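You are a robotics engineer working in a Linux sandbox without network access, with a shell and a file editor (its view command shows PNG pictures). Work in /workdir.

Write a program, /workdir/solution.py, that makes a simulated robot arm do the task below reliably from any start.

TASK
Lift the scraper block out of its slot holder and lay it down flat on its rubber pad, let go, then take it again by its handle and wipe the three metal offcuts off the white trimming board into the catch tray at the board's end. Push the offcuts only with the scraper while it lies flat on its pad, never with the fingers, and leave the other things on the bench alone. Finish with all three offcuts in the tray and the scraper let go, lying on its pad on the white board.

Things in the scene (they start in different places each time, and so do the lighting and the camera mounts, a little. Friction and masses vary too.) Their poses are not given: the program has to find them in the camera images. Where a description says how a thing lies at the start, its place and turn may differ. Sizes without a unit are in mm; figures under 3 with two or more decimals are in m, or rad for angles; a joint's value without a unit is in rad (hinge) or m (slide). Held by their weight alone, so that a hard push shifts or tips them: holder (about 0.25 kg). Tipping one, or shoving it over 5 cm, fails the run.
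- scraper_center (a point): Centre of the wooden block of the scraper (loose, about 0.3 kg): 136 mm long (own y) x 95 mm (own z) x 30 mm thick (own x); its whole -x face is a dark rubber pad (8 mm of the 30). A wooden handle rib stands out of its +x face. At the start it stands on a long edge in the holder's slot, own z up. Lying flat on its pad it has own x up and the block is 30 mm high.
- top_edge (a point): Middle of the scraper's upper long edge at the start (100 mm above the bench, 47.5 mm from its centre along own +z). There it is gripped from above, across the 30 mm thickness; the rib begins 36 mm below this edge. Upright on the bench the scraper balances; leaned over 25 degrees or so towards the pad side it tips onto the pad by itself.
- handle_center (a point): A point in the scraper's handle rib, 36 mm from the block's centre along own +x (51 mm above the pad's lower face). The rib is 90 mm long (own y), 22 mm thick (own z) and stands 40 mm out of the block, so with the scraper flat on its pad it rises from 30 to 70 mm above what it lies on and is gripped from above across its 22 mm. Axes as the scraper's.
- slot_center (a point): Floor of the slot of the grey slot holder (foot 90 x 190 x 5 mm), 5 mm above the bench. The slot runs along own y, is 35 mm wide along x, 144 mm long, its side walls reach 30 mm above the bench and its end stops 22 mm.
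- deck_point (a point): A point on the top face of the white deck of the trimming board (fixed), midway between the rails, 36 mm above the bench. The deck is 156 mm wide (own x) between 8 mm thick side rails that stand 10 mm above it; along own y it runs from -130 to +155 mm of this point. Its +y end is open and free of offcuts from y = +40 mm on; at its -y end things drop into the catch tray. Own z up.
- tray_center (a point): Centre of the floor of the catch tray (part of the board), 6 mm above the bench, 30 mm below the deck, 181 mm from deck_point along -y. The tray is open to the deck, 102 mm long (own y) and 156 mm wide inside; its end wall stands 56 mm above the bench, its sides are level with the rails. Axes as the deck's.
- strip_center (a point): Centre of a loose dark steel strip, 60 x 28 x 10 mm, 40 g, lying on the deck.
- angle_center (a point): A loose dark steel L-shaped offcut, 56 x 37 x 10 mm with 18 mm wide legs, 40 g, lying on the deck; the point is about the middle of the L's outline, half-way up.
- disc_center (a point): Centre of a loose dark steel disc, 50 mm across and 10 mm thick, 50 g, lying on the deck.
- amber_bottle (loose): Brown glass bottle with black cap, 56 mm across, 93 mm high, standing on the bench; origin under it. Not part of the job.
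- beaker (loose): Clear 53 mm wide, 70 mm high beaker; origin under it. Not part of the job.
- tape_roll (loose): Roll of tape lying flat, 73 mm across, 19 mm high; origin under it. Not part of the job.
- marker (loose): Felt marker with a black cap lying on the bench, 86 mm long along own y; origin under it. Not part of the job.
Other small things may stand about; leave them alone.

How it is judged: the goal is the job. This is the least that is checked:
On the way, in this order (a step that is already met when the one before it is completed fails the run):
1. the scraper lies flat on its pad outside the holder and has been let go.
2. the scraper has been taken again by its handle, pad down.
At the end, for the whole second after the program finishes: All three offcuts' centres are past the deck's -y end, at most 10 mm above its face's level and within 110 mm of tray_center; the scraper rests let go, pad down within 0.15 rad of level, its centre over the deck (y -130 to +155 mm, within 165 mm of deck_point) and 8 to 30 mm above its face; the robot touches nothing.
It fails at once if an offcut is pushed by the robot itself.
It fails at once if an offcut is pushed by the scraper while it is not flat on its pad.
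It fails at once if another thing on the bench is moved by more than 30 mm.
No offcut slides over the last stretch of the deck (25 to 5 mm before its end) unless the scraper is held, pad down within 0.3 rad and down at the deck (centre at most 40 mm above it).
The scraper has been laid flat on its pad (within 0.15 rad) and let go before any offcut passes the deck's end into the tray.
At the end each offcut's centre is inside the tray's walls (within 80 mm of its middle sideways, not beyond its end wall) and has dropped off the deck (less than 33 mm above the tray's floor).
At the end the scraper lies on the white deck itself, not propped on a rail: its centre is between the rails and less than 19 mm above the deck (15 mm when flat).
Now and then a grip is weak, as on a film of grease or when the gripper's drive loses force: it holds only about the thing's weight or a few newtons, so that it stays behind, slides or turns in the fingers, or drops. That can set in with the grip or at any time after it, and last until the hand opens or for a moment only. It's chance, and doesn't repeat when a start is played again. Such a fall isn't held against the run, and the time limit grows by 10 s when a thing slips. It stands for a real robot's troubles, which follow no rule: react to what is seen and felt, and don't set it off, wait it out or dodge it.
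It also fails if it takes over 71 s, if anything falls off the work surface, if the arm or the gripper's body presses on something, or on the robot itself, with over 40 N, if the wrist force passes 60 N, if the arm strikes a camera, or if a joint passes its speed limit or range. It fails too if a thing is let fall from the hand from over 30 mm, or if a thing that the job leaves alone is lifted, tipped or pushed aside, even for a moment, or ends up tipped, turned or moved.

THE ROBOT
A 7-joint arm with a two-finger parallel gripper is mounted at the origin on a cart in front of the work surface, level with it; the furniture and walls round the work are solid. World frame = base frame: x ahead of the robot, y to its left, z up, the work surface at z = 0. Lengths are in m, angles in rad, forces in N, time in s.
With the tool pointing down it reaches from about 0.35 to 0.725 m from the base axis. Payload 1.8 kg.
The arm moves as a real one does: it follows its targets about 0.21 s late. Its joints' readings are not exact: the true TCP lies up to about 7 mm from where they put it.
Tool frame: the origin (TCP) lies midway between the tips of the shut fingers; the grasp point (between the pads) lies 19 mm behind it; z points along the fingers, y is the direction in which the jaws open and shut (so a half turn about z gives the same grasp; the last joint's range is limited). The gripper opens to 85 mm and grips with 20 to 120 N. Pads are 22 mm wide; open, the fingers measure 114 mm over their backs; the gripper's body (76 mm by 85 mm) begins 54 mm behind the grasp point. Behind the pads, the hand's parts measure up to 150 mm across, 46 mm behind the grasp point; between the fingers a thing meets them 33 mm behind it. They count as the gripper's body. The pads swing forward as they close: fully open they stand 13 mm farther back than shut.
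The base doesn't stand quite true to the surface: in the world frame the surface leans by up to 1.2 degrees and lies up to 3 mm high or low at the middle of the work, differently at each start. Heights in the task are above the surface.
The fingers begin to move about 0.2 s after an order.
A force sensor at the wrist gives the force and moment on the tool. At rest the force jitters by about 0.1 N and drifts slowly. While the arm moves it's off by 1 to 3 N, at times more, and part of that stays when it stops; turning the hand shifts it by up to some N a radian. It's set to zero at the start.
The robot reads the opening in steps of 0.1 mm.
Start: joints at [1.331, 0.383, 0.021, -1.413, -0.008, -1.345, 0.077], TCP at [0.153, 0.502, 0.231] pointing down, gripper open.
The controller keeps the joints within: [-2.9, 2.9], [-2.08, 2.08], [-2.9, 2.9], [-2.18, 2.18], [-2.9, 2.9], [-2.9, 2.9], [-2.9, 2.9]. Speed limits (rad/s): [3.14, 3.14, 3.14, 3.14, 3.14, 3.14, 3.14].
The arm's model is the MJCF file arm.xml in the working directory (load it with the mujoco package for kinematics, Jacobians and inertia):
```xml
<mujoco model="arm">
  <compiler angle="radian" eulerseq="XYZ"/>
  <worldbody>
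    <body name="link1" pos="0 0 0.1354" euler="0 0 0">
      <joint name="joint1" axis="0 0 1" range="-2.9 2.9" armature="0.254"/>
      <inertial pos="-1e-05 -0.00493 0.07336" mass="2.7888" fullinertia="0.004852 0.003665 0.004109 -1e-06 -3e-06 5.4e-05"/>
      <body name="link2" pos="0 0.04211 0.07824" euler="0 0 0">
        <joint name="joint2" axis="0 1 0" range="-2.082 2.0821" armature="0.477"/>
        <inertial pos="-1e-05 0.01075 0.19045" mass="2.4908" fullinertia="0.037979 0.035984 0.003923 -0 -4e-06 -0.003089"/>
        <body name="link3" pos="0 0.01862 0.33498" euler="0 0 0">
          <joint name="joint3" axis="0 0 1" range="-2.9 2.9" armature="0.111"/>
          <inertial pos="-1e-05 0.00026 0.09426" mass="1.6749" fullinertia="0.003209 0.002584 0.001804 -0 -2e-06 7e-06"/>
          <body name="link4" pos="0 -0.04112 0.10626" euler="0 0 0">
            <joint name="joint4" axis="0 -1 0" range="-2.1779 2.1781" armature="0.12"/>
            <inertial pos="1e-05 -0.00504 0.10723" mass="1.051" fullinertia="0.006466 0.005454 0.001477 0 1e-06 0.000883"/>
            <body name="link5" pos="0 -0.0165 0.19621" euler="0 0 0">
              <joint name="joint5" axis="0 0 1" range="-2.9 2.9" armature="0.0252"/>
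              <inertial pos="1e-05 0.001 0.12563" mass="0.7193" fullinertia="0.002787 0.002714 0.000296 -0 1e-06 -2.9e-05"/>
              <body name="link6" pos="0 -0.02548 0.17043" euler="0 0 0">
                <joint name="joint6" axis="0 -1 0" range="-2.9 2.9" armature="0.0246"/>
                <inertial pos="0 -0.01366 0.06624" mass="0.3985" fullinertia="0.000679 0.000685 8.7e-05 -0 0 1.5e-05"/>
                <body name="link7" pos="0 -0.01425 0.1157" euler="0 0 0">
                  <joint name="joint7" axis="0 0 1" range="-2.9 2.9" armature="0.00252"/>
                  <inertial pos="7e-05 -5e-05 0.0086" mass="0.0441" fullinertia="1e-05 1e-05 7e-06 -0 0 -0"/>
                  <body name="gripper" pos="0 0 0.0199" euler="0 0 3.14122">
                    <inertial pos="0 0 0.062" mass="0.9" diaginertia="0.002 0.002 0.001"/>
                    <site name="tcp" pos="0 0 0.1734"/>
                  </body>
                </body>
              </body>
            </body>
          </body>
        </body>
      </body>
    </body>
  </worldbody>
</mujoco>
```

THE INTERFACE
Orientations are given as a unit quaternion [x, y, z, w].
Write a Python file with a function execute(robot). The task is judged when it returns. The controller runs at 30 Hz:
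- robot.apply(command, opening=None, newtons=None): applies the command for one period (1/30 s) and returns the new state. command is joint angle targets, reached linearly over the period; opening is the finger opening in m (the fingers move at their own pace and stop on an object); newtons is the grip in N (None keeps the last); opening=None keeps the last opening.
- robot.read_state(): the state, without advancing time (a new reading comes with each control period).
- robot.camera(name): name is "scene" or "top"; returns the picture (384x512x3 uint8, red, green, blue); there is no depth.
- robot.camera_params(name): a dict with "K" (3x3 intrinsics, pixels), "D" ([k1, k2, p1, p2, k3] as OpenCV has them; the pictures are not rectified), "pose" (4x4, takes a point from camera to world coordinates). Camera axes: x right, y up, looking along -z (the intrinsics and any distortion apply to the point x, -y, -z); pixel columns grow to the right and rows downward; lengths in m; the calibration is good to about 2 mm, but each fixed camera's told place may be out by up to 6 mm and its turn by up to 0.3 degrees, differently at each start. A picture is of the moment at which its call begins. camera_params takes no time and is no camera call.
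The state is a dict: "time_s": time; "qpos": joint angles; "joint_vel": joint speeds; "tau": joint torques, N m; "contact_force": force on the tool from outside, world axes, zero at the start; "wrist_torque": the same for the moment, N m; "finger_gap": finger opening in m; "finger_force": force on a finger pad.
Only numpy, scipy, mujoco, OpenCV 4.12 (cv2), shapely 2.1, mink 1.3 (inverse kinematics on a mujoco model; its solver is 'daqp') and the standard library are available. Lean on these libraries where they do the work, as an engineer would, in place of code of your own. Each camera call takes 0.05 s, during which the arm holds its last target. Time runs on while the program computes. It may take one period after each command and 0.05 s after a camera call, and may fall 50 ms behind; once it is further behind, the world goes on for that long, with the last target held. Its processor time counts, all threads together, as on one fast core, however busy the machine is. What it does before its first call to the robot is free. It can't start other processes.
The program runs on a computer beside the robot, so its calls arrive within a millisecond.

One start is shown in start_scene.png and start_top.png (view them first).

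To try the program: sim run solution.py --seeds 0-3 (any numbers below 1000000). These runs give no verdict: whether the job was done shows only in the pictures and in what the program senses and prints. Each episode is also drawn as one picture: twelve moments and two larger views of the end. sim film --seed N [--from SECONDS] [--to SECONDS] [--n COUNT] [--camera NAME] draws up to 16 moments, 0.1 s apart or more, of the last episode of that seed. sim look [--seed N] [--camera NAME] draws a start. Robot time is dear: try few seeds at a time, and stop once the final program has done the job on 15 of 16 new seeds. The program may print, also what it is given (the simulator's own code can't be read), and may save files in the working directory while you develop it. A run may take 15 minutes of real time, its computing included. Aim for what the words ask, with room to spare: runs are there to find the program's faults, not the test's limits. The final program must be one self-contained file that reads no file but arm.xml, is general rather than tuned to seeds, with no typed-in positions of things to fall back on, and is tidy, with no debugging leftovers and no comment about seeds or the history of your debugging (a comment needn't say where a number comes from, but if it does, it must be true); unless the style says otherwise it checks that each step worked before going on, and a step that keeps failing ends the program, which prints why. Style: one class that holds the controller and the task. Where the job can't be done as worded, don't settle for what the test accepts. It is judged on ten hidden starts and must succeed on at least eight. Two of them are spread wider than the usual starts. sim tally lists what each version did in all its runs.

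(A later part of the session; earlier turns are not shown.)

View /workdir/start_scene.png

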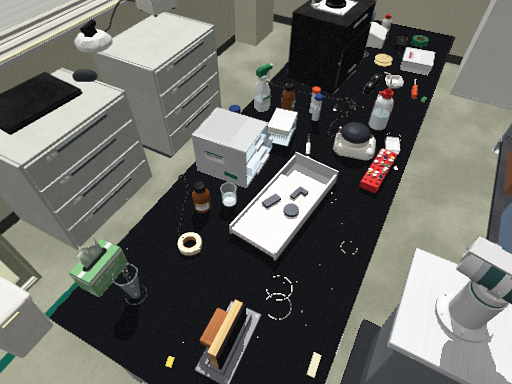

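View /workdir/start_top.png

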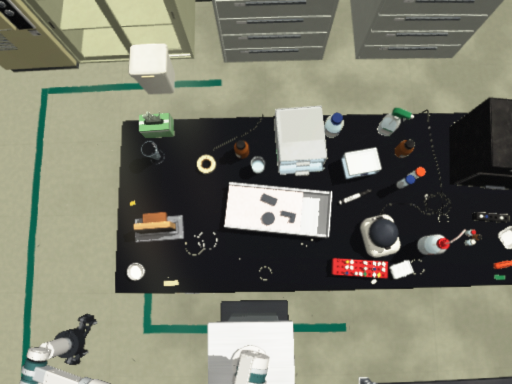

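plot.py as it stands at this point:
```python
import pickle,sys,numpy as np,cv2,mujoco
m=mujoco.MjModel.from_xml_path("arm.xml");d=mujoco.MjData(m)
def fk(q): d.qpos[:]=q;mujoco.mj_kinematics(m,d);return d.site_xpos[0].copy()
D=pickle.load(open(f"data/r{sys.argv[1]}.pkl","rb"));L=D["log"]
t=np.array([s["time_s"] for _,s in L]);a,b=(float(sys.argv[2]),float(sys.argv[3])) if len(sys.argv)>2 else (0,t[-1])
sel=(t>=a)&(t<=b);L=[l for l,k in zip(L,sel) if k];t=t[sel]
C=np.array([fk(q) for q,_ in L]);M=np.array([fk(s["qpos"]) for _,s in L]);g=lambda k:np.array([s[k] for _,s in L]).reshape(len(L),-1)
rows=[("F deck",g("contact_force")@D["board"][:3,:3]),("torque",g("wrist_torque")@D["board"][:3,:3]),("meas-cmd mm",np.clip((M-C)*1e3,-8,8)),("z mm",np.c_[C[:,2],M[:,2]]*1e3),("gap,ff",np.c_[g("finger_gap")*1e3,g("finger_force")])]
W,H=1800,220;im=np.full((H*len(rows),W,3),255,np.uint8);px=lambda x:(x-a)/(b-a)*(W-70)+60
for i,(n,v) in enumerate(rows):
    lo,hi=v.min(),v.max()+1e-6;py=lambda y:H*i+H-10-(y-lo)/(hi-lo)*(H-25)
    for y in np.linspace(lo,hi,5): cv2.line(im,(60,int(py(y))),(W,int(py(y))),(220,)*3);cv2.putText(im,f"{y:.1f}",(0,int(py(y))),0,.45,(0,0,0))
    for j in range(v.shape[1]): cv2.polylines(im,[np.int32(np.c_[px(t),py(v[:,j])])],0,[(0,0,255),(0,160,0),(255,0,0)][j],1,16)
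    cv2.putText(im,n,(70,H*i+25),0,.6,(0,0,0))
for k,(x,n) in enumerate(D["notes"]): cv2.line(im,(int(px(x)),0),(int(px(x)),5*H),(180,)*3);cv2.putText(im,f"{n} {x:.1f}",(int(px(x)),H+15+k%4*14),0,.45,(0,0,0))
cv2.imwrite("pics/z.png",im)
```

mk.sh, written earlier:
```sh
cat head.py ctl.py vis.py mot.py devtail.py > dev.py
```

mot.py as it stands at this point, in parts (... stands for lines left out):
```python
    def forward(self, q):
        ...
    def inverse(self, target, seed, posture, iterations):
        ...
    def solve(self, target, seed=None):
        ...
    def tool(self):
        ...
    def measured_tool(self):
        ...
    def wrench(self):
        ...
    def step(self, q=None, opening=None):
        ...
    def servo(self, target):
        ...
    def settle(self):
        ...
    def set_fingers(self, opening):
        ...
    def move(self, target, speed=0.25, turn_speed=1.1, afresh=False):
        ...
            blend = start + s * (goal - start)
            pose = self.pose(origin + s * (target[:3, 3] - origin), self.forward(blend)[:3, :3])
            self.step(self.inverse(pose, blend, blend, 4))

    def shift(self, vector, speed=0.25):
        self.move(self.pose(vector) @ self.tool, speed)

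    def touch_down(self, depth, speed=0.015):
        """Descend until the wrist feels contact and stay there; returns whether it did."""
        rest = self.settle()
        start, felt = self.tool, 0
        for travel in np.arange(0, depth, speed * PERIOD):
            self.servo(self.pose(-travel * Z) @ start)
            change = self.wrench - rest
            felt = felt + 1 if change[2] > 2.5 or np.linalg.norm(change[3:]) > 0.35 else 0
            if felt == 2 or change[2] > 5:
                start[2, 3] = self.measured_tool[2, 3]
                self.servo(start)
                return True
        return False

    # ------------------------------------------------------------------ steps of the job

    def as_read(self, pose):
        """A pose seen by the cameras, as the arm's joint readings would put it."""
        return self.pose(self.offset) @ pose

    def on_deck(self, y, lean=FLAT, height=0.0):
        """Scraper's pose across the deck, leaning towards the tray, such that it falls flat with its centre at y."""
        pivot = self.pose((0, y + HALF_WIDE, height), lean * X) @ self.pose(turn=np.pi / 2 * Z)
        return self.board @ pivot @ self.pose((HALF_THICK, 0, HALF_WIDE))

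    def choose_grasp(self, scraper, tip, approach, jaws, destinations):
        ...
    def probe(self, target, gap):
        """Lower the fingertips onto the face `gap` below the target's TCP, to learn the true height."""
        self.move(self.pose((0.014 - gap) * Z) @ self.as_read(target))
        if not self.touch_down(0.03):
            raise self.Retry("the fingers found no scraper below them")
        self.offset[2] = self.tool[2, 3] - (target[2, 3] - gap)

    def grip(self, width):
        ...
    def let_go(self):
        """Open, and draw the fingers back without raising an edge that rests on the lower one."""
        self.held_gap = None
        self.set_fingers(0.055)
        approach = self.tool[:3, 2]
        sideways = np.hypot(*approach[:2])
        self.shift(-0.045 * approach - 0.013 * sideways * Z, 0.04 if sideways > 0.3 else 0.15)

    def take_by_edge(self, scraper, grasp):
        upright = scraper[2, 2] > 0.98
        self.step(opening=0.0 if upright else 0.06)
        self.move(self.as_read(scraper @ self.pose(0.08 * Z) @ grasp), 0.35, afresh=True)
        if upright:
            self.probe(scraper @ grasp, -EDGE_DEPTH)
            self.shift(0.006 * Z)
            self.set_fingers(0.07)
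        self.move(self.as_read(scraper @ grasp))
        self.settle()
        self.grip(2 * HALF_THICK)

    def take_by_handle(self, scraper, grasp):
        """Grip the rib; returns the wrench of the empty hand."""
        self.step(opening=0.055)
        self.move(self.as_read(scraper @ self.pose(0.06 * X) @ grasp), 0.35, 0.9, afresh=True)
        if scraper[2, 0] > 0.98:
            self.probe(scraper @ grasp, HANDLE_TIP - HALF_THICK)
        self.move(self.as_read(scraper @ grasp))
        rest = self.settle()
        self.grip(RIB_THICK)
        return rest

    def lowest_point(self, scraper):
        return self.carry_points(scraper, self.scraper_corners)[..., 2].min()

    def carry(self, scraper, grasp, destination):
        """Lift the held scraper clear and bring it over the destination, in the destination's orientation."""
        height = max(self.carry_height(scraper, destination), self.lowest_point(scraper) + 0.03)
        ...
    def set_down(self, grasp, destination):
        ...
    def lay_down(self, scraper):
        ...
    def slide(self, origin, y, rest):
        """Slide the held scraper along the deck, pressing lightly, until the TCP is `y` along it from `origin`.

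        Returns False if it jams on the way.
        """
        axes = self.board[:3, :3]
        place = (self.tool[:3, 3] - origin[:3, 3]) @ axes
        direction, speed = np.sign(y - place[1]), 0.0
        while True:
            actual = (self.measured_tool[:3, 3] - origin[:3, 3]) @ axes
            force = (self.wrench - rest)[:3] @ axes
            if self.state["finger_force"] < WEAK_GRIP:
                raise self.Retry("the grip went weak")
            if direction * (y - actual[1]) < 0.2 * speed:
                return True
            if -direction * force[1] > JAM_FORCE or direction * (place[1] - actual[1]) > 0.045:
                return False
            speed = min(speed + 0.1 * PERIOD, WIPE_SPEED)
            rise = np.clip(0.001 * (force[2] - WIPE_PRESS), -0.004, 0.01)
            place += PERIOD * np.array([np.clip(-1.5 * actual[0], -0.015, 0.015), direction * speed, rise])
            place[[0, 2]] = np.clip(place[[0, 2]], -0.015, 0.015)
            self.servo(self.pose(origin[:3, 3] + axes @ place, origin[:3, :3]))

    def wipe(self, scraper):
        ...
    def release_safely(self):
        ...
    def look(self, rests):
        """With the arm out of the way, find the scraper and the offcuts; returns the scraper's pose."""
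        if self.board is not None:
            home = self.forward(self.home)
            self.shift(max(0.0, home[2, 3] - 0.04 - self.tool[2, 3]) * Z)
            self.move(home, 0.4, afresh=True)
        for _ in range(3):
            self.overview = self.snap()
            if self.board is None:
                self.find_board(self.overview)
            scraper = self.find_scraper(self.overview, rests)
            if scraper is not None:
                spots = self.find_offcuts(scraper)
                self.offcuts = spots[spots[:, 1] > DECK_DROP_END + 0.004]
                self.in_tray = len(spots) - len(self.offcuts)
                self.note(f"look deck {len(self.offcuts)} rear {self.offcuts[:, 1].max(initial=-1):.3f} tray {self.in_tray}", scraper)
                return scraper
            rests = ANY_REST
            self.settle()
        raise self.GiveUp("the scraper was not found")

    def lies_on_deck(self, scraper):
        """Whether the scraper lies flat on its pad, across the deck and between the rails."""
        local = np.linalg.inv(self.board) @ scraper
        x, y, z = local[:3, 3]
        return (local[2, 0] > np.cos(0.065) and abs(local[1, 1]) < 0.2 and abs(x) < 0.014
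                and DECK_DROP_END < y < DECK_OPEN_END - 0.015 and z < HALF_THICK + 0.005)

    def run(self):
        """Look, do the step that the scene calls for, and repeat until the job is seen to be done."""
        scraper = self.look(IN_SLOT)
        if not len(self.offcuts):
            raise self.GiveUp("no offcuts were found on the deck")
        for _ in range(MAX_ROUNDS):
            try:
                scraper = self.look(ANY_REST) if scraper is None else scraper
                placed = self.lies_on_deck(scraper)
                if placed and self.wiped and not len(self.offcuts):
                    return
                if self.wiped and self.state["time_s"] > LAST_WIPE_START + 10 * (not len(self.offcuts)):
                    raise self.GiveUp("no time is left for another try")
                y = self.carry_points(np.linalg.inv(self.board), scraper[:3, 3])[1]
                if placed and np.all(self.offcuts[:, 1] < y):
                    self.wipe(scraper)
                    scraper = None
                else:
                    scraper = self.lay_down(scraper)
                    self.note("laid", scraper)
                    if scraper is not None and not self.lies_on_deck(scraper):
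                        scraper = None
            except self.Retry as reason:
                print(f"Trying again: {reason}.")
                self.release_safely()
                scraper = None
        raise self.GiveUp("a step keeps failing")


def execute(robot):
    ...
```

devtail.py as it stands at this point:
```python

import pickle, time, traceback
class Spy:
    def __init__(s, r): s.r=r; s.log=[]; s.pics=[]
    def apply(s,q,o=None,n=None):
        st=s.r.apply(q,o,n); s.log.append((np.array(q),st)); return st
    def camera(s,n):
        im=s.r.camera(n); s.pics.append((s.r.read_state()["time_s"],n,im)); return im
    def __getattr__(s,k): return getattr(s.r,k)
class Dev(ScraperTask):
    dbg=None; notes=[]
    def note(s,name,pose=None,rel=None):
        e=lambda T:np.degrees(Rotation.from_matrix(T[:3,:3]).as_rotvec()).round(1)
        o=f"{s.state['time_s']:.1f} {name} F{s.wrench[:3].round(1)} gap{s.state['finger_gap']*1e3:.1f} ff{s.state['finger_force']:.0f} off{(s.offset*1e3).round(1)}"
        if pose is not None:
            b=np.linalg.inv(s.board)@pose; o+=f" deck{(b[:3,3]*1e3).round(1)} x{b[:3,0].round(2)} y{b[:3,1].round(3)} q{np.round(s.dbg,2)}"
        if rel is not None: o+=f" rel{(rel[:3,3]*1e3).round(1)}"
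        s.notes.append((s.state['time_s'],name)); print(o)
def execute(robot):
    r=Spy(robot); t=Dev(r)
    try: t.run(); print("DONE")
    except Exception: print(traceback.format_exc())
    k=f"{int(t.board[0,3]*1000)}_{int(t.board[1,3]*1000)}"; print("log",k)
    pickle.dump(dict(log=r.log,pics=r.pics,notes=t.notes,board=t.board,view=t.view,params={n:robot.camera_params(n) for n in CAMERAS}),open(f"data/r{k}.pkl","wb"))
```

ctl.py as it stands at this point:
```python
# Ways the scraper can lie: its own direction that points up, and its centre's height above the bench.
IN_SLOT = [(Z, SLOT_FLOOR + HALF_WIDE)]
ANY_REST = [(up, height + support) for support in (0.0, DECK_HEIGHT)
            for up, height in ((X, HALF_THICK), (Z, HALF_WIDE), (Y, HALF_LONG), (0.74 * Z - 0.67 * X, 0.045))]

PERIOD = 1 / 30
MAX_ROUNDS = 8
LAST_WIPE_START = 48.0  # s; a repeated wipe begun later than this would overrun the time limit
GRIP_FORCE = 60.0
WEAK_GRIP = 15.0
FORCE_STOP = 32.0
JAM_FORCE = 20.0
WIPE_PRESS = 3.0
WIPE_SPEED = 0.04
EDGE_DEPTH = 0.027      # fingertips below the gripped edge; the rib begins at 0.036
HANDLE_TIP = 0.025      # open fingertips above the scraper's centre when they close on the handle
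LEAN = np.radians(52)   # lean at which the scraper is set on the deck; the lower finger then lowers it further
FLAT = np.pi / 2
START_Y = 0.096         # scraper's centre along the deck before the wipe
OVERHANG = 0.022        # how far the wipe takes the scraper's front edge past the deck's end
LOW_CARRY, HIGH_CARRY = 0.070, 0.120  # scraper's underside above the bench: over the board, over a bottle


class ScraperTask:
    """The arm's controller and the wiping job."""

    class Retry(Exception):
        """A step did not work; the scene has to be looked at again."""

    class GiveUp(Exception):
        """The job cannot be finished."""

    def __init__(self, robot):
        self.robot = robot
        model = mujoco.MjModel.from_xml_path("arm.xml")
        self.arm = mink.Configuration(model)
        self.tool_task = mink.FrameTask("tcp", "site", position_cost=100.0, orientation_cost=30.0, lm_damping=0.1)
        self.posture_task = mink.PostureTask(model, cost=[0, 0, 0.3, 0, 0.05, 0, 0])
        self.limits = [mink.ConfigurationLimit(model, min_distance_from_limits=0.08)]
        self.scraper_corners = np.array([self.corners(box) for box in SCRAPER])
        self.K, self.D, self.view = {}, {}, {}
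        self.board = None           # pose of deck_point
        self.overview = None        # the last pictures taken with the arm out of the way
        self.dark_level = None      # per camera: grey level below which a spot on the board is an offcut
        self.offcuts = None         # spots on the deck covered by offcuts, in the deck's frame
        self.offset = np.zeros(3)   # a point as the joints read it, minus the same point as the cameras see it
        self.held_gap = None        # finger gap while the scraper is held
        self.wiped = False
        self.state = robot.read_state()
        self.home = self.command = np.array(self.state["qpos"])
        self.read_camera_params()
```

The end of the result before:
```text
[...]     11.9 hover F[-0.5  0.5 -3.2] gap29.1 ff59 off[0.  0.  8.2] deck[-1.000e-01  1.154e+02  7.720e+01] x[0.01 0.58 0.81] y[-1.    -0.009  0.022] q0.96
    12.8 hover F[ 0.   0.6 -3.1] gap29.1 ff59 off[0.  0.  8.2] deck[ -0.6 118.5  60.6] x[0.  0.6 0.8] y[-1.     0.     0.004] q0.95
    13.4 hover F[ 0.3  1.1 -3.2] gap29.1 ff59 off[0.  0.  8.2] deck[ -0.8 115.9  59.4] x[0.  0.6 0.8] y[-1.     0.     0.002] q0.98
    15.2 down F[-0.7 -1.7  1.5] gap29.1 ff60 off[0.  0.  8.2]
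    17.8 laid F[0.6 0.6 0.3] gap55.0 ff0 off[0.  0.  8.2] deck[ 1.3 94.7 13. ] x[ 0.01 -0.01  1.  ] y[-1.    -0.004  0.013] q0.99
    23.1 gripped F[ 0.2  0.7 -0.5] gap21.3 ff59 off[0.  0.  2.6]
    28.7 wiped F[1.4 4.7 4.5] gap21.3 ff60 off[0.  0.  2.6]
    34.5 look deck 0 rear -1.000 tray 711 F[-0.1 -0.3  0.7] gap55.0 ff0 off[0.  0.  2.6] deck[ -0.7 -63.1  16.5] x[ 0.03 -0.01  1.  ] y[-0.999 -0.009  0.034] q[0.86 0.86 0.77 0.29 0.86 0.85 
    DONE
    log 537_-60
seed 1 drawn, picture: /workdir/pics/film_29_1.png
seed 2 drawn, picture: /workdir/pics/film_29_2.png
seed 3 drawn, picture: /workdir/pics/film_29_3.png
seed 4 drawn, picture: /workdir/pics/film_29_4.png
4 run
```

```bash
cd /workdir; python plot.py 511_-111 4 37; sim film --seed 3 --from 15.5 --to 19 --n 12
```

View /workdir/pics/z.png

View /workdir/pics/film_29_3.png

```text
picture: /workdir/pics/part_0_3.png
```

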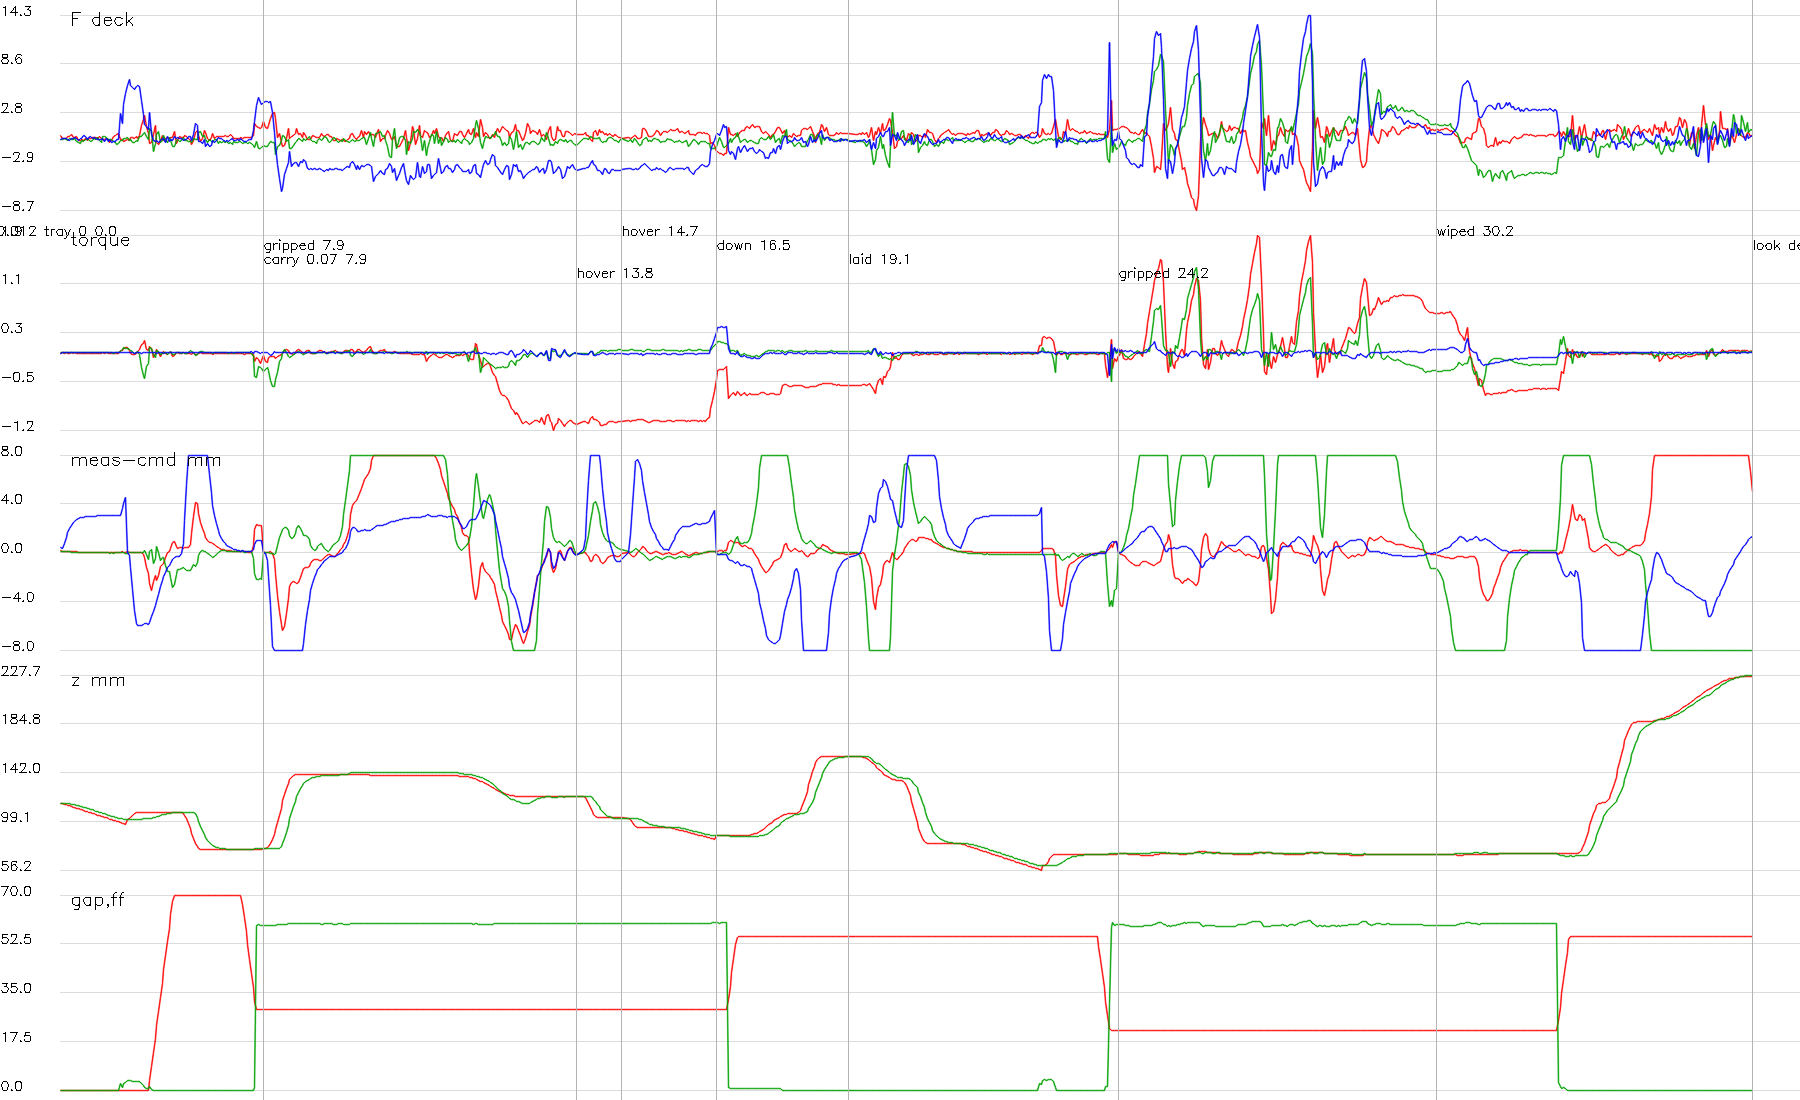

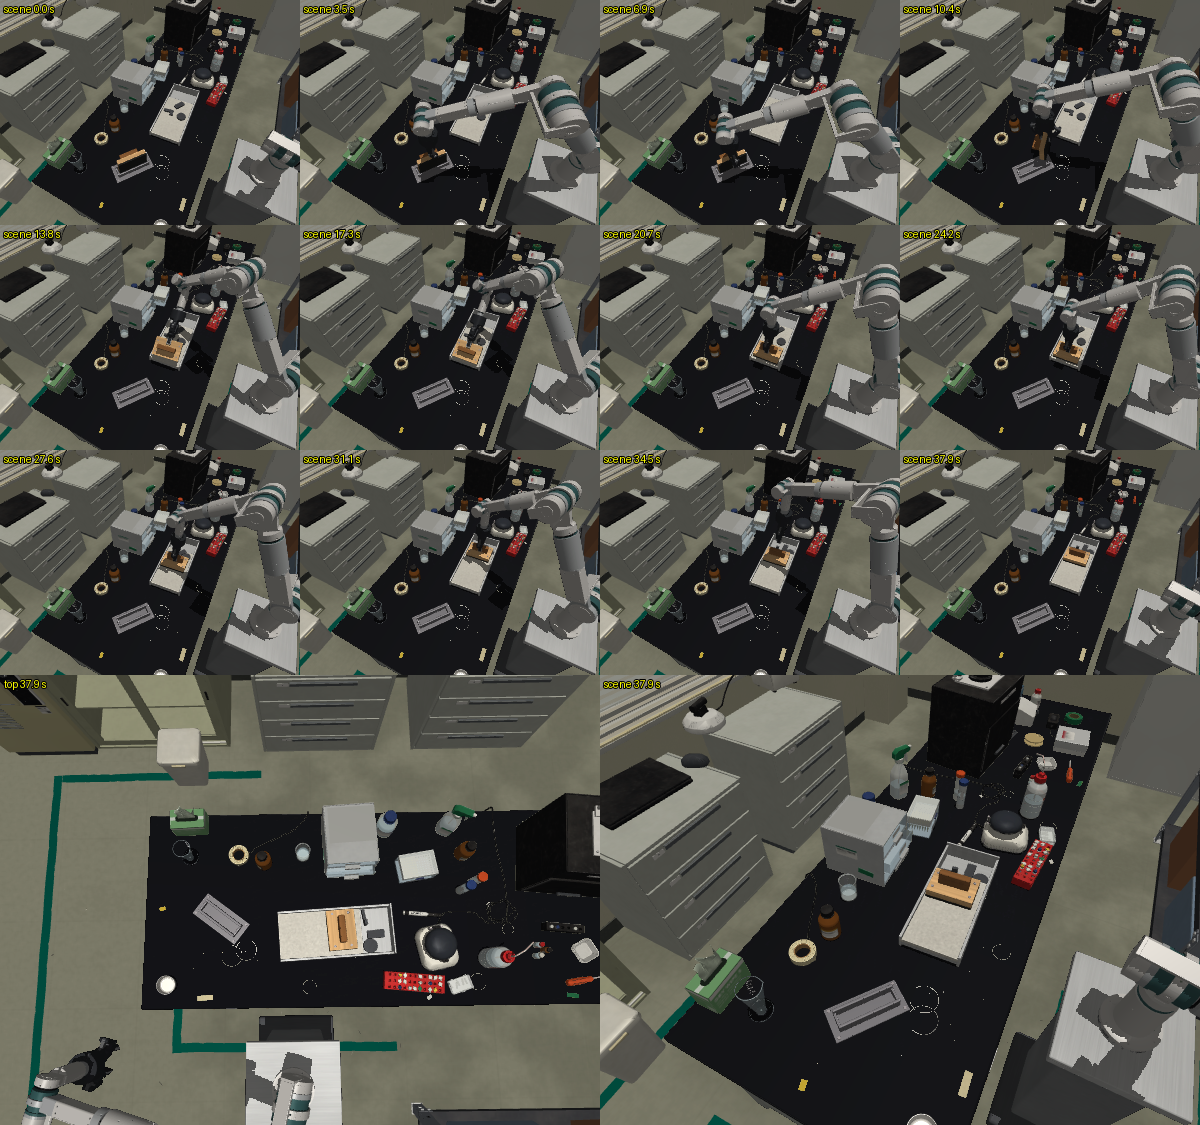

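```bash
cd /workdir; python - <<'E'
s=open("mot.py").read()
s=s.replace("np.clip(0.001 * (force[2] - WIPE_PRESS), -0.004, 0.01)","np.clip(0.0003 * (force[2] - WIPE_PRESS), -0.002, 0.005)")
s=s.replace("np.clip(-1.5 * actual[0], -0.015, 0.015)","np.clip(-0.8 * actual[0], -0.01, 0.01)")
s=s.replace("(0.014 - gap)","(0.017 - gap)").replace("if not self.touch_down(0.03):","if not self.touch_down(0.038, 0.017):")
s=s.replace('''        return (local[2, 0] > np.cos(0.065) and abs(local[1, 1]) < 0.2 and abs(x) < 0.014
                and DECK_DROP_END < y < DECK_OPEN_END - 0.015 and z < HALF_THICK + 0.005)''','''        level = local[2, 0] > 0 and abs(local[0, 0]) < 0.055 and abs(local[1, 0]) < 0.08 and z < 2 * HALF_THICK
        return level and abs(local[1, 1]) < 0.2 and abs(x) < 0.014 and DECK_DROP_END < y < DECK_OPEN_END - 0.015''')
s=s.replace("def touch_down(self, depth, speed=0.015)","def touch_down(self, depth, speed)")
open("mot.py","w").write(s)
E
sed -i 's/^WIPE_PRESS = 3.0/WIPE_PRESS = 2.0/; s/^WIPE_SPEED = 0.04/WIPE_SPEED = 0.035/' ctl.py
sed -i 's/ q{np.round(s.dbg,2)}/ q{np.round(np.max(s.dbg),2)}/; s/^import pickle, time, traceback/import pickle, time, traceback\nnp.set_printoptions(suppress=True)/' devtail.py
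cat > pw.py <<'E'
import pickle,sys,numpy as np,cv2
K=sys.argv[1:];W,H=1400,170;im=np.full((H*len(K),W+340,3),255,np.uint8)
for i,k in enumerate(K):
    D=pickle.load(open(f"data/r{k}.pkl","rb"));L=D["log"];t=np.array([s["time_s"] for _,s in L]);F=np.array([s["contact_force"] for _,s in L])@D["board"][:3,:3]
    px=lambda x:x/max(40,t[-1])*(W-40)+30;py=lambda y:H*i+H-(np.clip(y,-9,24)+10)/35*H
    for y in(-5,0,10,20): cv2.line(im,(30,int(py(y))),(W,int(py(y))),(215,)*3);cv2.putText(im,str(y),(0,int(py(y))),0,.4,(0,0,0))
    for j in range(3): cv2.polylines(im,[np.int32(np.c_[px(t),py(F[:,j])])],0,[(0,0,255),(0,160,0),(255,0,0)][j],1,16)
    cv2.putText(im,k,(40,H*i+20),0,.5,(0,0,0))
    for j,(_,n,p) in enumerate(D["pics"][-2:]):
        V=D["view"][n];c=(D["board"][:3,3]-.16*D["board"][:3,1]-V[:3,3])@V[:3,:3]@D["params"][n]["K"].T;c=c[:2]/c[2]
        im[H*i:H*i+H,W+j*170:W+j*170+170]=cv2.resize(cv2.getRectSubPix(p,(68,68),tuple(c)),(170,170),interpolation=cv2.INTER_CUBIC)[:,:,::-1]
cv2.imwrite("pics/z.png",im)
E
cat > go.sh <<'E'
sim run ${2:-dev.py} --seeds $1 > out.txt; grep -v "printed:\|^ *$" out.txt | sed 's/peaks (.*limit)//' | cut -c1-175; python pw.py $(grep -o "log [0-9_-]*" out.txt | cut -c5-)
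E
sh mk.sh; sh go.sh 3,5,6,7
```

View /workdir/pics/z.png

```text
seed 3: ran (38.15 s, 0.75 s of it while the program computed)
  : {'wrist_N': 19.16, 'joint_speed': 0.65}
    0.0 look deck 767 rear 0.012 tray 0 F[0. 0. 0.] gap85.4 ff0 off[0. 0. 0.] deck[ 84.6 353.   20.5] x[ 0.75 -0.66  0.01] y[0.661 0.751 0.002] q0.83
    7.9 gripped F[ 1.6 -0.8  3.8] gap28.9 ff59 off[0.  0.  0.5]
    7.9 carry 0.07 F[ 1.6 -0.8  3.8] gap28.9 ff59 off[0.  0.  0.5]
    13.8 hover F[ 0.5 -0.6 -3.7] gap28.9 ff60 off[0.  0.  0.5] deck[ -0.7 120.   78.8] x[-0.    0.59  0.81] y[-0.999 -0.032  0.017] q0.97
    14.7 hover F[-0.2 -0.3 -4. ] gap28.9 ff60 off[0.  0.  0.5] deck[ -0.2 115.5  58.9] x[0.  0.6 0.8] y[-1.    -0.001  0.002] q0.98
    16.5 down F[-1.4 -1.5 -0.1] gap28.9 ff60 off[0.  0.  0.5]
    19.0 laid F[ 0.3 -0.6 -0.3] gap55.0 ff0 off[0.  0.  0.5] deck[-0.7 96.  18.4] x[-0.02 -0.04  1.  ] y[-1.     0.009 -0.016] q0.98
    24.2 gripped F[ 1.1 -1.5  1. ] gap21.3 ff59 off[ 0.   0.  -4.8]
    30.5 wiped F[ 0.1  2.1 -0. ] gap21.2 ff59 off[ 0.   0.  -4.8]
    36.5 look deck 0 rear -1.000 tray 780 F[ 0.5 -0.2 -0.3] gap55.0 ff0 off[ 0.   0.  -4.8] deck[  3.4 -58.5  20. ] x[-0.01  0.    1.  ] y[-1.    -0.016 -0.007] q0.88
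    DONE
    log 511_-111
seed 5: ran (38.36 s, 0.69 s of it while the program computed)
  : {'wrist_N': 10.31, 'joint_speed': 0.65}
    0.0 look deck 669 rear 0.016 tray 0 F[0. 0. 0.] gap85.4 ff0 off[0. 0. 0.] deck[-24.2 372.1  11.5] x[ 1.   -0.01  0.01] y[ 0.014  1.    -0.001] q0.84
    7.0 gripped F[ 1.2 -0.4  3.3] gap28.9 ff59 off[0.  0.  7.5]
    7.0 carry 0.07 F[ 1.2 -0.4  3.3] gap28.9 ff59 off[0.  0.  7.5]
    12.5 hover F[ 0.4 -0.5 -4.4] gap28.9 ff60 off[0.  0.  7.5] deck[  2.7 116.5  74.4] x[0.02 0.6  0.8 ] y[-1.    -0.004  0.029] q0.98
    13.3 hover F[ 0.5 -1.4 -4.4] gap28.9 ff60 off[0.  0.  7.5] deck[  0.  116.6  59.2] x[0.02 0.59 0.81] y[-1.    -0.007  0.024] q0.96
    13.9 hover F[ 0.3 -1.2 -4.1] gap28.9 ff60 off[0.  0.  7.5] deck[  0.5 116.3  58.1] x[0.   0.61 0.79] y[-1.     0.001  0.003] q0.91
    16.6 down F[-0.3 -2.2 -0.4] gap28.9 ff60 off[0.  0.  7.5]
    19.1 laid F[ 0.2 -1.1 -0.3] gap55.0 ff0 off[0.  0.  7.5] deck[-0.4 95.2  9.8] x[-0.   -0.02  1.  ] y[-1.    -0.003 -0.003] q1.0
    24.6 gripped F[ 0.9 -1.6 -2. ] gap21.3 ff60 off[ 0.   0.  -3.1]
    30.8 wiped F[0.4 1.9 1.3] gap21.2 ff64 off[ 0.   0.  -3.1]
    36.8 look deck 0 rear -1.000 tray 480 F[-0.8 -0.7 -0. ] gap55.0 ff0 off[ 0.   0.  -3.1] deck[  1.1 -61.2  12.2] x[0.02 0.01 1.  ] y[ 1.     0.014 -0.018] q0.88
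    DONE
    log 540_-103
seed 6: ran (36.58 s, 0.68 s of it while the program computed)
  : {'wrist_N': 9.02, 'joint_speed': 0.63}
    0.0 look deck 845 rear 0.016 tray 0 F[0. 0. 0.] gap85.4 ff0 off[0. 0. 0.] deck[-132.7  482.2   17.5] x[0.87 0.49 0.  ] y[-0.49   0.872  0.005] q0.9
    6.5 gripped F[ 0.4 -0.4  4.7] gap28.9 ff59 off[ 0.   0.  13.3]
    6.5 carry 0.07 F[ 0.4 -0.4  4.7] gap28.9 ff59 off[ 0.   0.  13.3]
    11.7 hover F[ 0.8 -0.9 -3.8] gap28.9 ff60 off[ 0.   0.  13.3] deck[  6.8 116.   85.1] x[0.01 0.6  0.8 ] y[-1.    -0.014  0.017] q1.0
    12.7 hover F[ 0.6 -0.8 -3.4] gap28.9 ff60 off[ 0.   0.  13.3] deck[ -0.7 118.5  59.6] x[0.  0.6 0.8] y[-1.    -0.019  0.02 ] q1.0
    13.4 hover F[ 0.4 -0.7 -3.9] gap28.9 ff60 off[ 0.   0.  13.3] deck[  0.1 115.3  59.3] x[0.01 0.6  0.8 ] y[-1.    -0.015  0.018] q1.0
    14.9 down F[-1.3 -0.9  0.1] gap28.9 ff60 off[ 0.   0.  13.3]
    17.4 laid F[ 0.4 -0.2  0.1] gap55.0 ff0 off[ 0.   0.  13.3] deck[ 0.6 94.9 18.1] x[ 0.   -0.03  1.  ] y[-1.    -0.014 -0.   ] q0.98
    22.9 gripped F[ 0.8 -1.2 -0.9] gap21.2 ff59 off[0.  0.  3.2]
    29.1 wiped F[ 0.3  0.1 -2.4] gap21.2 ff59 off[0.  0.  3.2]
    35.0 look deck 0 rear -1.000 tray 957 F[-0.4  0.2  0.7] gap55.0 ff0 off[0.  0.  3.2] deck[  1.7 -59.9  19.1] x[ 0.01 -0.01  1.  ] y[-1.    -0.021  0.014] q0.88
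    DONE
    log 521_-97
seed 7: ran (37.28 s, 0.71 s of it while the program computed)
  : {'wrist_N': 7.5, 'joint_speed': 0.65}
    0.0 look deck 786 rear 0.018 tray 0 F[0. 0. 0.] gap85.4 ff0 off[0. 0. 0.] deck[-154.4  327.5   16.9] x[ 0.99 -0.1   0.01] y[0.104 0.995 0.001] q0.84
    7.6 gripped F[ 0.6 -0.6  5.9] gap29.0 ff59 off[0.  0.  6.1]
    7.6 carry 0.07 F[ 0.6 -0.6  5.9] gap29.0 ff59 off[0.  0.  6.1]
    13.3 hover F[ 0.6 -0.9 -3.4] gap28.9 ff59 off[0.  0.  6.1] deck[ -3.1 118.6  73.2] x[0.01 0.59 0.81] y[-1.    -0.009  0.022] q0.95
    14.1 hover F[-0.  -0.7 -3.6] gap28.9 ff59 off[0.  0.  6.1] deck[ -0.1 117.4  60.8] x[0.  0.6 0.8] y[-1.    -0.002  0.004] q0.97
    16.2 down F[-3.3 -2.2  1.2] gap28.9 ff60 off[0.  0.  6.1]
    18.7 laid F[-0.4 -0.8 -0.3] gap55.0 ff0 off[0.  0.  6.1] deck[ 0.1 95.8 10.6] x[-0.01 -0.01  1.  ] y[-1.    -0.007 -0.005] q1.0
    24.0 gripped F[-0.5 -1.9 -1.3] gap21.3 ff59 off[0.  0.  1.3]
    30.2 wiped F[-0.1  0.4 -1.7] gap21.2 ff60 off[0.  0.  1.3]
    35.7 look deck 0 rear -1.000 tray 780 F[-1.2  0.9  0.2] gap55.0 ff0 off[0.  0.  1.3] deck[  0.4 -68.1  11.6] x[0.   0.01 1.  ] y[-1.    -0.015  0.004] q0.81
    DONE
    log 566_16
seed 3 drawn, picture: /workdir/pics/film_33_3.png
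seed 5 drawn, picture: /workdir/pics/film_33_5.png
seed 6 drawn, picture: /workdir/pics/film_33_6.png
seed 7 drawn, picture: /workdir/pics/film_33_7.png
4 run
```

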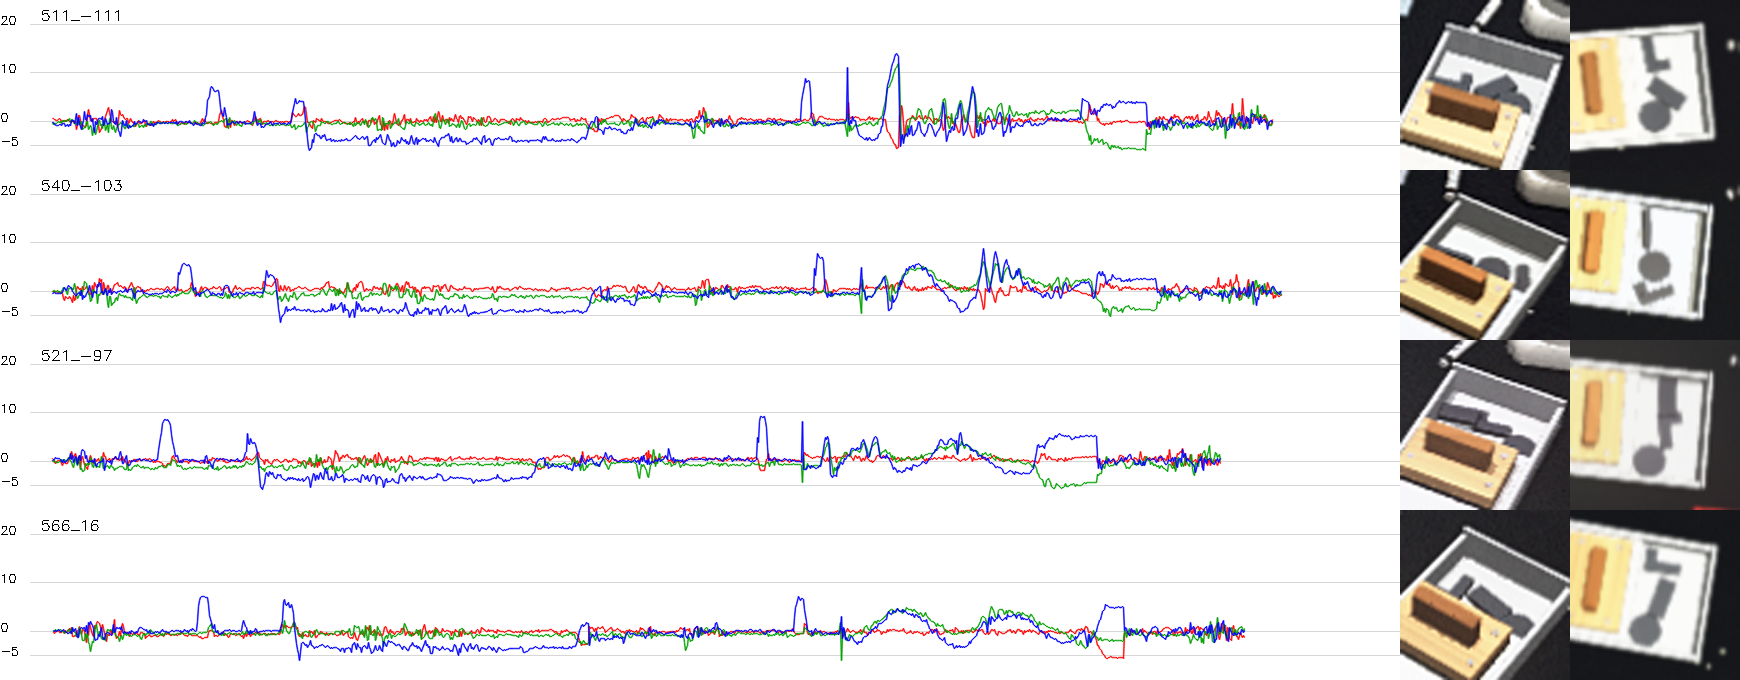

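```bash
cd /workdir; python - <<'E'
import re
s=open("mot.py").read()
a=s.index("    def as_read");b=s.index("    def on_deck");s=s[:a]+s[b:]
a=s.index("    def probe");b=s.index("    def grip(")
s=s[:a]+'''    def probe(self, target, face):
        """Touch the face that lies `face` above the target's TCP; returns the target at its true height."""
        self.move(self.pose((face + 0.022) * Z) @ target)
        if not self.touch_down(0.042, 0.018):
            raise self.Retry("the fingers found no scraper below them")
        self.note(f"probed {self.tool[2, 3] - face - target[2, 3]:.4f}")
        return self.pose((self.tool[2, 3] - face - target[2, 3]) * Z) @ target

'''+s[b:]
a=s.index("    def take_by_edge");b=s.index("    def lowest_point")
s=s[:a]+'''    def take_by_edge(self, scraper, grasp):
        """Grip the upper long edge. A leaning scraper cannot be probed and is gripped less deep."""
        target, upright = scraper @ grasp, scraper[2, 2] > 0.98
        self.step(opening=0.0 if upright else 0.065)
        self.move(target @ self.pose(-0.08 * Z), 0.35, afresh=True)
        if upright:
            target = self.probe(target, EDGE_DEPTH)
            self.shift(0.006 * Z)
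            self.set_fingers(0.07)
        self.move(target if upright else target @ self.pose(-0.003 * Z))
        self.settle()
        self.grip(2 * HALF_THICK)

    def take_by_handle(self, scraper, grasp):
        """Grip the rib; returns the wrench of the empty hand."""
        target, flat = scraper @ grasp, scraper[2, 0] > 0.98
        self.step(opening=0.055)
        self.move(target @ self.pose(-0.06 * Z), 0.35, 0.9, afresh=True)
        self.move(self.probe(target, HALF_THICK - HANDLE_TIP) if flat else target @ self.pose(-0.005 * Z))
        rest = self.settle()
        self.grip(RIB_THICK)
        return rest

'''+s[b:]
s=re.sub(r"self\.as_read\((\w+)\)",r"\1",s)
assert "as_read" not in s
s=s.replace('''                self.in_tray = len(spots) - len(self.offcuts)
''','''                self.tray_filled = len(spots) > len(self.offcuts)
''').replace("{self.in_tray}","{len(spots) - len(self.offcuts)}")
s=s.replace('''not len(self.offcuts):
                    return
''','''not len(self.offcuts):
                    if not self.tray_filled:
                        raise self.GiveUp("the deck is clear, but no offcut is seen in the tray")
                    return
''')
open("mot.py","w").write(s)
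s=open("ctl.py").read()
s=re.sub(r"        self.offset = .*\n","        self.tray_filled = False\n",s).replace("WIPE_PRESS = 2.0","WIPE_PRESS = 4.0").replace("OVERHANG = 0.022","OVERHANG = 0.025")
open("ctl.py","w").write(s)
s=open("devtail.py").read()
s=s.replace(" off{(s.offset*1e3).round(1)}","")
s=s.replace("        st=s.r.apply(q,o,n)","""        if INJ:
            g=[t for t,m in Dev.notes if m=="gripped"];now=s.log[-1][1]["time_s"] if s.log else 0
            if len(g)>INJ[0] and now>g[INJ[0]]+INJ[1] and not getattr(s,"fired",0): o=0.04;s.fired=1;print("inject",now)
        st=s.r.apply(q,o,n)""").replace("class Spy:","INJ=None\nclass Spy:")
open("devtail.py","w").write(s)
E
sh mk.sh; inj(){ sed "s/^INJ=None/INJ=$1/" dev.py > inj.py; sh go.sh $2 inj.py; }; inj "(0,2.2)" 8,9; inj "(0,2.7)" 10,12
```

```text
seed 8: ran (49.81 s, 1.04 s of it while the program computed)
  : {'wrist_N': 25.39, 'joint_speed': 0.63}
    0.0 look deck 767 rear 0.014 tray 0 F[0. 0. 0.] gap85.4 ff0 deck[ 85.  285.9  18.4] x[0.98 0.21 0.  ] y[-0.208  0.978 -0.004] q0.84
    4.9 probed 0.0013 F[-0.3  1.7  7.4] gap0.0 ff3
    7.5 gripped F[0.6 2.2 3.7] gap28.9 ff60
    7.5 carry 0.07 F[0.6 2.2 3.7] gap28.9 ff60
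    inject 9.7
    Trying again: the scraper slipped out of the grip.
    12.9 look deck 649 rear 0.014 tray 0 F[ 0.5  1.  -0.4] gap55.0 ff0 deck[ 13.9 127.5  55. ] x[0.15 0.99 0.03] y[-0.985  0.155 -0.07 ] q0.89
    17.6 probed 0.0004 F[-3.3  0.7  7.4] gap-0.0 ff4
    20.2 gripped F[-0.9  1.2  3.5] gap29.0 ff61
    20.2 carry 0.12 F[-0.9  1.2  3.5] gap29.0 ff61
    24.1 hover F[-0.2 -0.2 -3.4] gap29.0 ff60 deck[ -1.9 112.5  74.4] x[-0.01  0.61  0.79] y[-1.     0.004 -0.011] q0.97
    25.1 hover F[-0.2  0.9 -3.6] gap29.0 ff60 deck[  1.5 121.   59.5] x[-0.    0.61  0.79] y[-1.     0.    -0.004] q0.95
    26.1 hover F[-0.5  0.8 -3.4] gap29.0 ff60 deck[ -0.3 114.6  59.6] x[-0.01  0.61  0.79] y[-1.     0.001 -0.013] q0.98
    27.8 down F[-0.3 -1.5  1.3] gap29.0 ff61
    30.3 laid F[-0.5  0.6  0.2] gap55.0 ff0 deck[ 1.1 96.1 16.8] x[-0.   -0.04  1.  ] y[-1.    -0.001 -0.002] q0.98
    34.0 probed -0.0015 F[-2.6  1.2 10.7] gap55.0 ff5
    35.5 gripped F[-0.3  1.  -2.2] gap21.3 ff59
    42.0 wiped F[-1.4  3.6  1.5] gap21.2 ff60
    48.2 look deck 0 rear -1.000 tray 563 F[-0.1  0.3  0.4] gap55.0 ff0 deck[  2.7 -63.   19.8] x[ 0.   -0.01  1.  ] y[-1.    -0.021  0.002] q0.9
    DONE
    log 541_-26
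seed 9: ran (49.2 s, 0.87 s of it while the program computed)
  : {'wrist_N': 21.37, 'joint_speed': 0.71}
    0.0 look deck 622 rear 0.018 tray 102 F[0. 0. 0.] gap85.4 ff0 deck[ 36.3 279.4  10.3] x[ 0.88 -0.48  0.  ] y[ 0.475  0.88  -0.005] q0.78
    4.9 probed 0.0056 F[-3.2  0.1  7.1] gap0.0 ff4
    7.5 gripped F[-0.7 -0.3  5.9] gap29.0 ff58
    7.5 carry 0.07 F[-0.7 -0.3  5.9] gap29.0 ff58
    inject 9.7167
    Trying again: the scraper slipped out of the grip.
    13.0 look deck 622 rear 0.018 tray 87 F[-1.4  0.5  0. ] gap55.0 ff0 deck[ 19.5 196.8  40.1] x[ 0.81  0.58 -0.04] y[-0.583  0.812 -0.027] q0.82
    17.3 probed 0.0053 F[-1.7  0.4  4.8] gap0.0 ff3
    19.9 gripped F[-1.3 -0.2  1.9] gap28.9 ff59
    19.9 carry 0.12 F[-1.3 -0.2  1.9] gap28.9 ff59
    24.0 hover F[-1.1 -0.1 -4.5] gap28.9 ff60 deck[  8.  119.5  65.5] x[0.   0.61 0.79] y[-1.     0.016 -0.008] q0.93
    24.9 hover F[-1.  -0.  -4.6] gap28.9 ff60 deck[ -1.2 115.9  58.7] x[0.  0.6 0.8] y[-1.    0.02 -0.01] q0.99
    27.5 down F[-0.3 -2.7  0.6] gap28.9 ff60
    30.2 laid F[-0.9 -0.3 -0.8] gap55.0 ff0 deck[-0.6 96.5  7.2] x[ 0.01 -0.03  1.  ] y[-1.     0.027  0.013] q0.94
    33.9 probed -0.0019 F[-3.2  0.2  7.8] gap55.0 ff4
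    35.3 gripped F[-1.2 -1.1  0.1] gap21.4 ff58
    41.6 wiped F[-1.4  0.2 -1.3] gap21.2 ff59
    47.6 look deck 0 rear -1.000 tray 622 F[-1.8  0.9 -0.2] gap55.0 ff0 deck[  3.2 -60.5  11.6] x[0.02 0.03 1.  ] y[ 1.     0.011 -0.019] q0.9
    DONE
    log 565_-54
seed 8 drawn, picture: /workdir/pics/film_35_8.png
seed 9 drawn, picture: /workdir/pics/film_35_9.png
2 run
seed 10: ran (49.51 s, 1.01 s of it while the program computed)
  : {'wrist_N': 11.3, 'joint_speed': 0.77}
    0.0 look deck 807 rear 0.024 tray 0 F[0. 0. 0.] gap85.4 ff0 deck[-84.9 402.6  20.7] x[0.81 0.59 0.  ] y[-0.587  0.809  0.002] q0.79
    4.4 probed 0.0072 F[0.4 0.5 4.8] gap0.0 ff2
    7.0 gripped F[0.4 0.3 3.1] gap28.9 ff59
    7.0 carry 0.07 F[0.4 0.3 3.1] gap28.9 ff59
    inject 9.7083
    Trying again: the scraper slipped out of the grip.
    13.0 look deck 807 rear 0.024 tray 0 F[-0.4  0.2  0.5] gap55.0 ff0 deck[  3.4 268.7  15.8] x[-0.06 -0.75 -0.66] y[ 0.997 -0.079 -0.005] q0.8
    17.8 gripped F[-0.  -0.9 -0.7] gap28.9 ff59
    17.8 carry 0.12 F[-0.  -0.9 -0.7] gap28.9 ff59
    25.0 hover F[ 0.2  0.  -2.2] gap28.9 ff59 deck[ -7.7 119.9  72. ] x[-0.    0.59  0.81] y[-1.     0.002 -0.006] q1.0
    25.8 hover F[-0.2  0.  -2.3] gap28.9 ff59 deck[ -0.8 115.9  59.5] x[-0.    0.59  0.81] y[-1.     0.003 -0.003] q1.0
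    27.6 down F[-1.2 -0.5  1.8] gap28.9 ff60
    30.2 laid F[0.5 0.1 0.3] gap55.0 ff0 deck[ -1.5 101.1  21. ] x[ 0.   -0.01  1.  ] y[-1.     0.013  0.004] q1.0
    33.9 probed 0.0028 F[-0.6 -0.3  9.6] gap55.0 ff5
    35.4 gripped F[ 0.3 -0.3  1.8] gap21.3 ff59
    41.9 wiped F[0.5 1.1 0.1] gap21.2 ff59
    47.9 look deck 0 rear -1.000 tray 519 F[-0.7 -0.3  0.8] gap55.0 ff0 deck[  1.8 -60.9  18.8] x[ 0.01 -0.01  1.  ] y[ 1.     0.011 -0.013] q0.93
    DONE
    log 494_-22
seed 12: ran (50.68 s, 0.84 s of it while the program computed)
  : {'wrist_N': 7.79, 'joint_speed': 0.72}
    0.0 look deck 745 rear 0.018 tray 0 F[0. 0. 0.] gap85.4 ff0 deck[-45.8 349.2  15. ] x[0.73 0.68 0.01] y[-0.682  0.731  0.002] q0.8
    4.7 probed 0.0002 F[-1.7  0.8  7.2] gap0.0 ff4
    7.3 gripped F[-0.1  0.6  3.5] gap28.9 ff60
    7.3 carry 0.12 F[-0.1  0.6  3.5] gap28.9 ff60
    inject 10.075
    Trying again: the scraper slipped out of the grip.
    13.2 look deck 741 rear 0.018 tray 0 F[-0.6 -0.2  0.2] gap55.0 ff0 deck[ -3.8 222.4   4. ] x[ 0.12 -0.75 -0.66] y[0.989 0.147 0.011] q0.73
    18.2 gripped F[-0.2 -0.1 -0.5] gap28.9 ff60
    18.2 carry 0.12 F[-0.2 -0.1 -0.5] gap28.9 ff60
    25.3 hover F[-0.5 -0.1 -2.6] gap28.9 ff60 deck[ -6.6 118.3  71.2] x[-0.   0.6  0.8] y[-1.    -0.012  0.009] q1.0
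    26.2 hover F[ 0.1  0.1 -2.3] gap28.9 ff60 deck[  0.  115.7  59.2] x[-0.   0.6  0.8] y[-1.    -0.012  0.009] q0.99
    28.7 down F[-2.4 -1.   2.7] gap28.9 ff60
    31.2 laid F[-0.2  0.4  0.2] gap55.0 ff0 deck[ 0.4 96.9 13.2] x[-0.03 -0.06  1.  ] y[-0.999 -0.021 -0.027] q0.95
    35.3 probed -0.0037 F[-0.6  1.2  6.5] gap55.0 ff3
    36.8 gripped F[-0.3  0.4 -0. ] gap21.2 ff61
    43.2 wiped F[0.2 4.6 5.2] gap21.2 ff66
    49.1 look deck 0 rear -1.000 tray 421 F[-0.4  0.9  0.5] gap55.0 ff0 deck[  1.6 -62.1  11.6] x[0.   0.04 1.  ] y[ 1.     0.009 -0.002] q0.8
    DONE
    log 502_52
seed 10 drawn, picture: /workdir/pics/film_37_10.png
seed 12 drawn, picture: /workdir/pics/film_37_12.png
2 run
```

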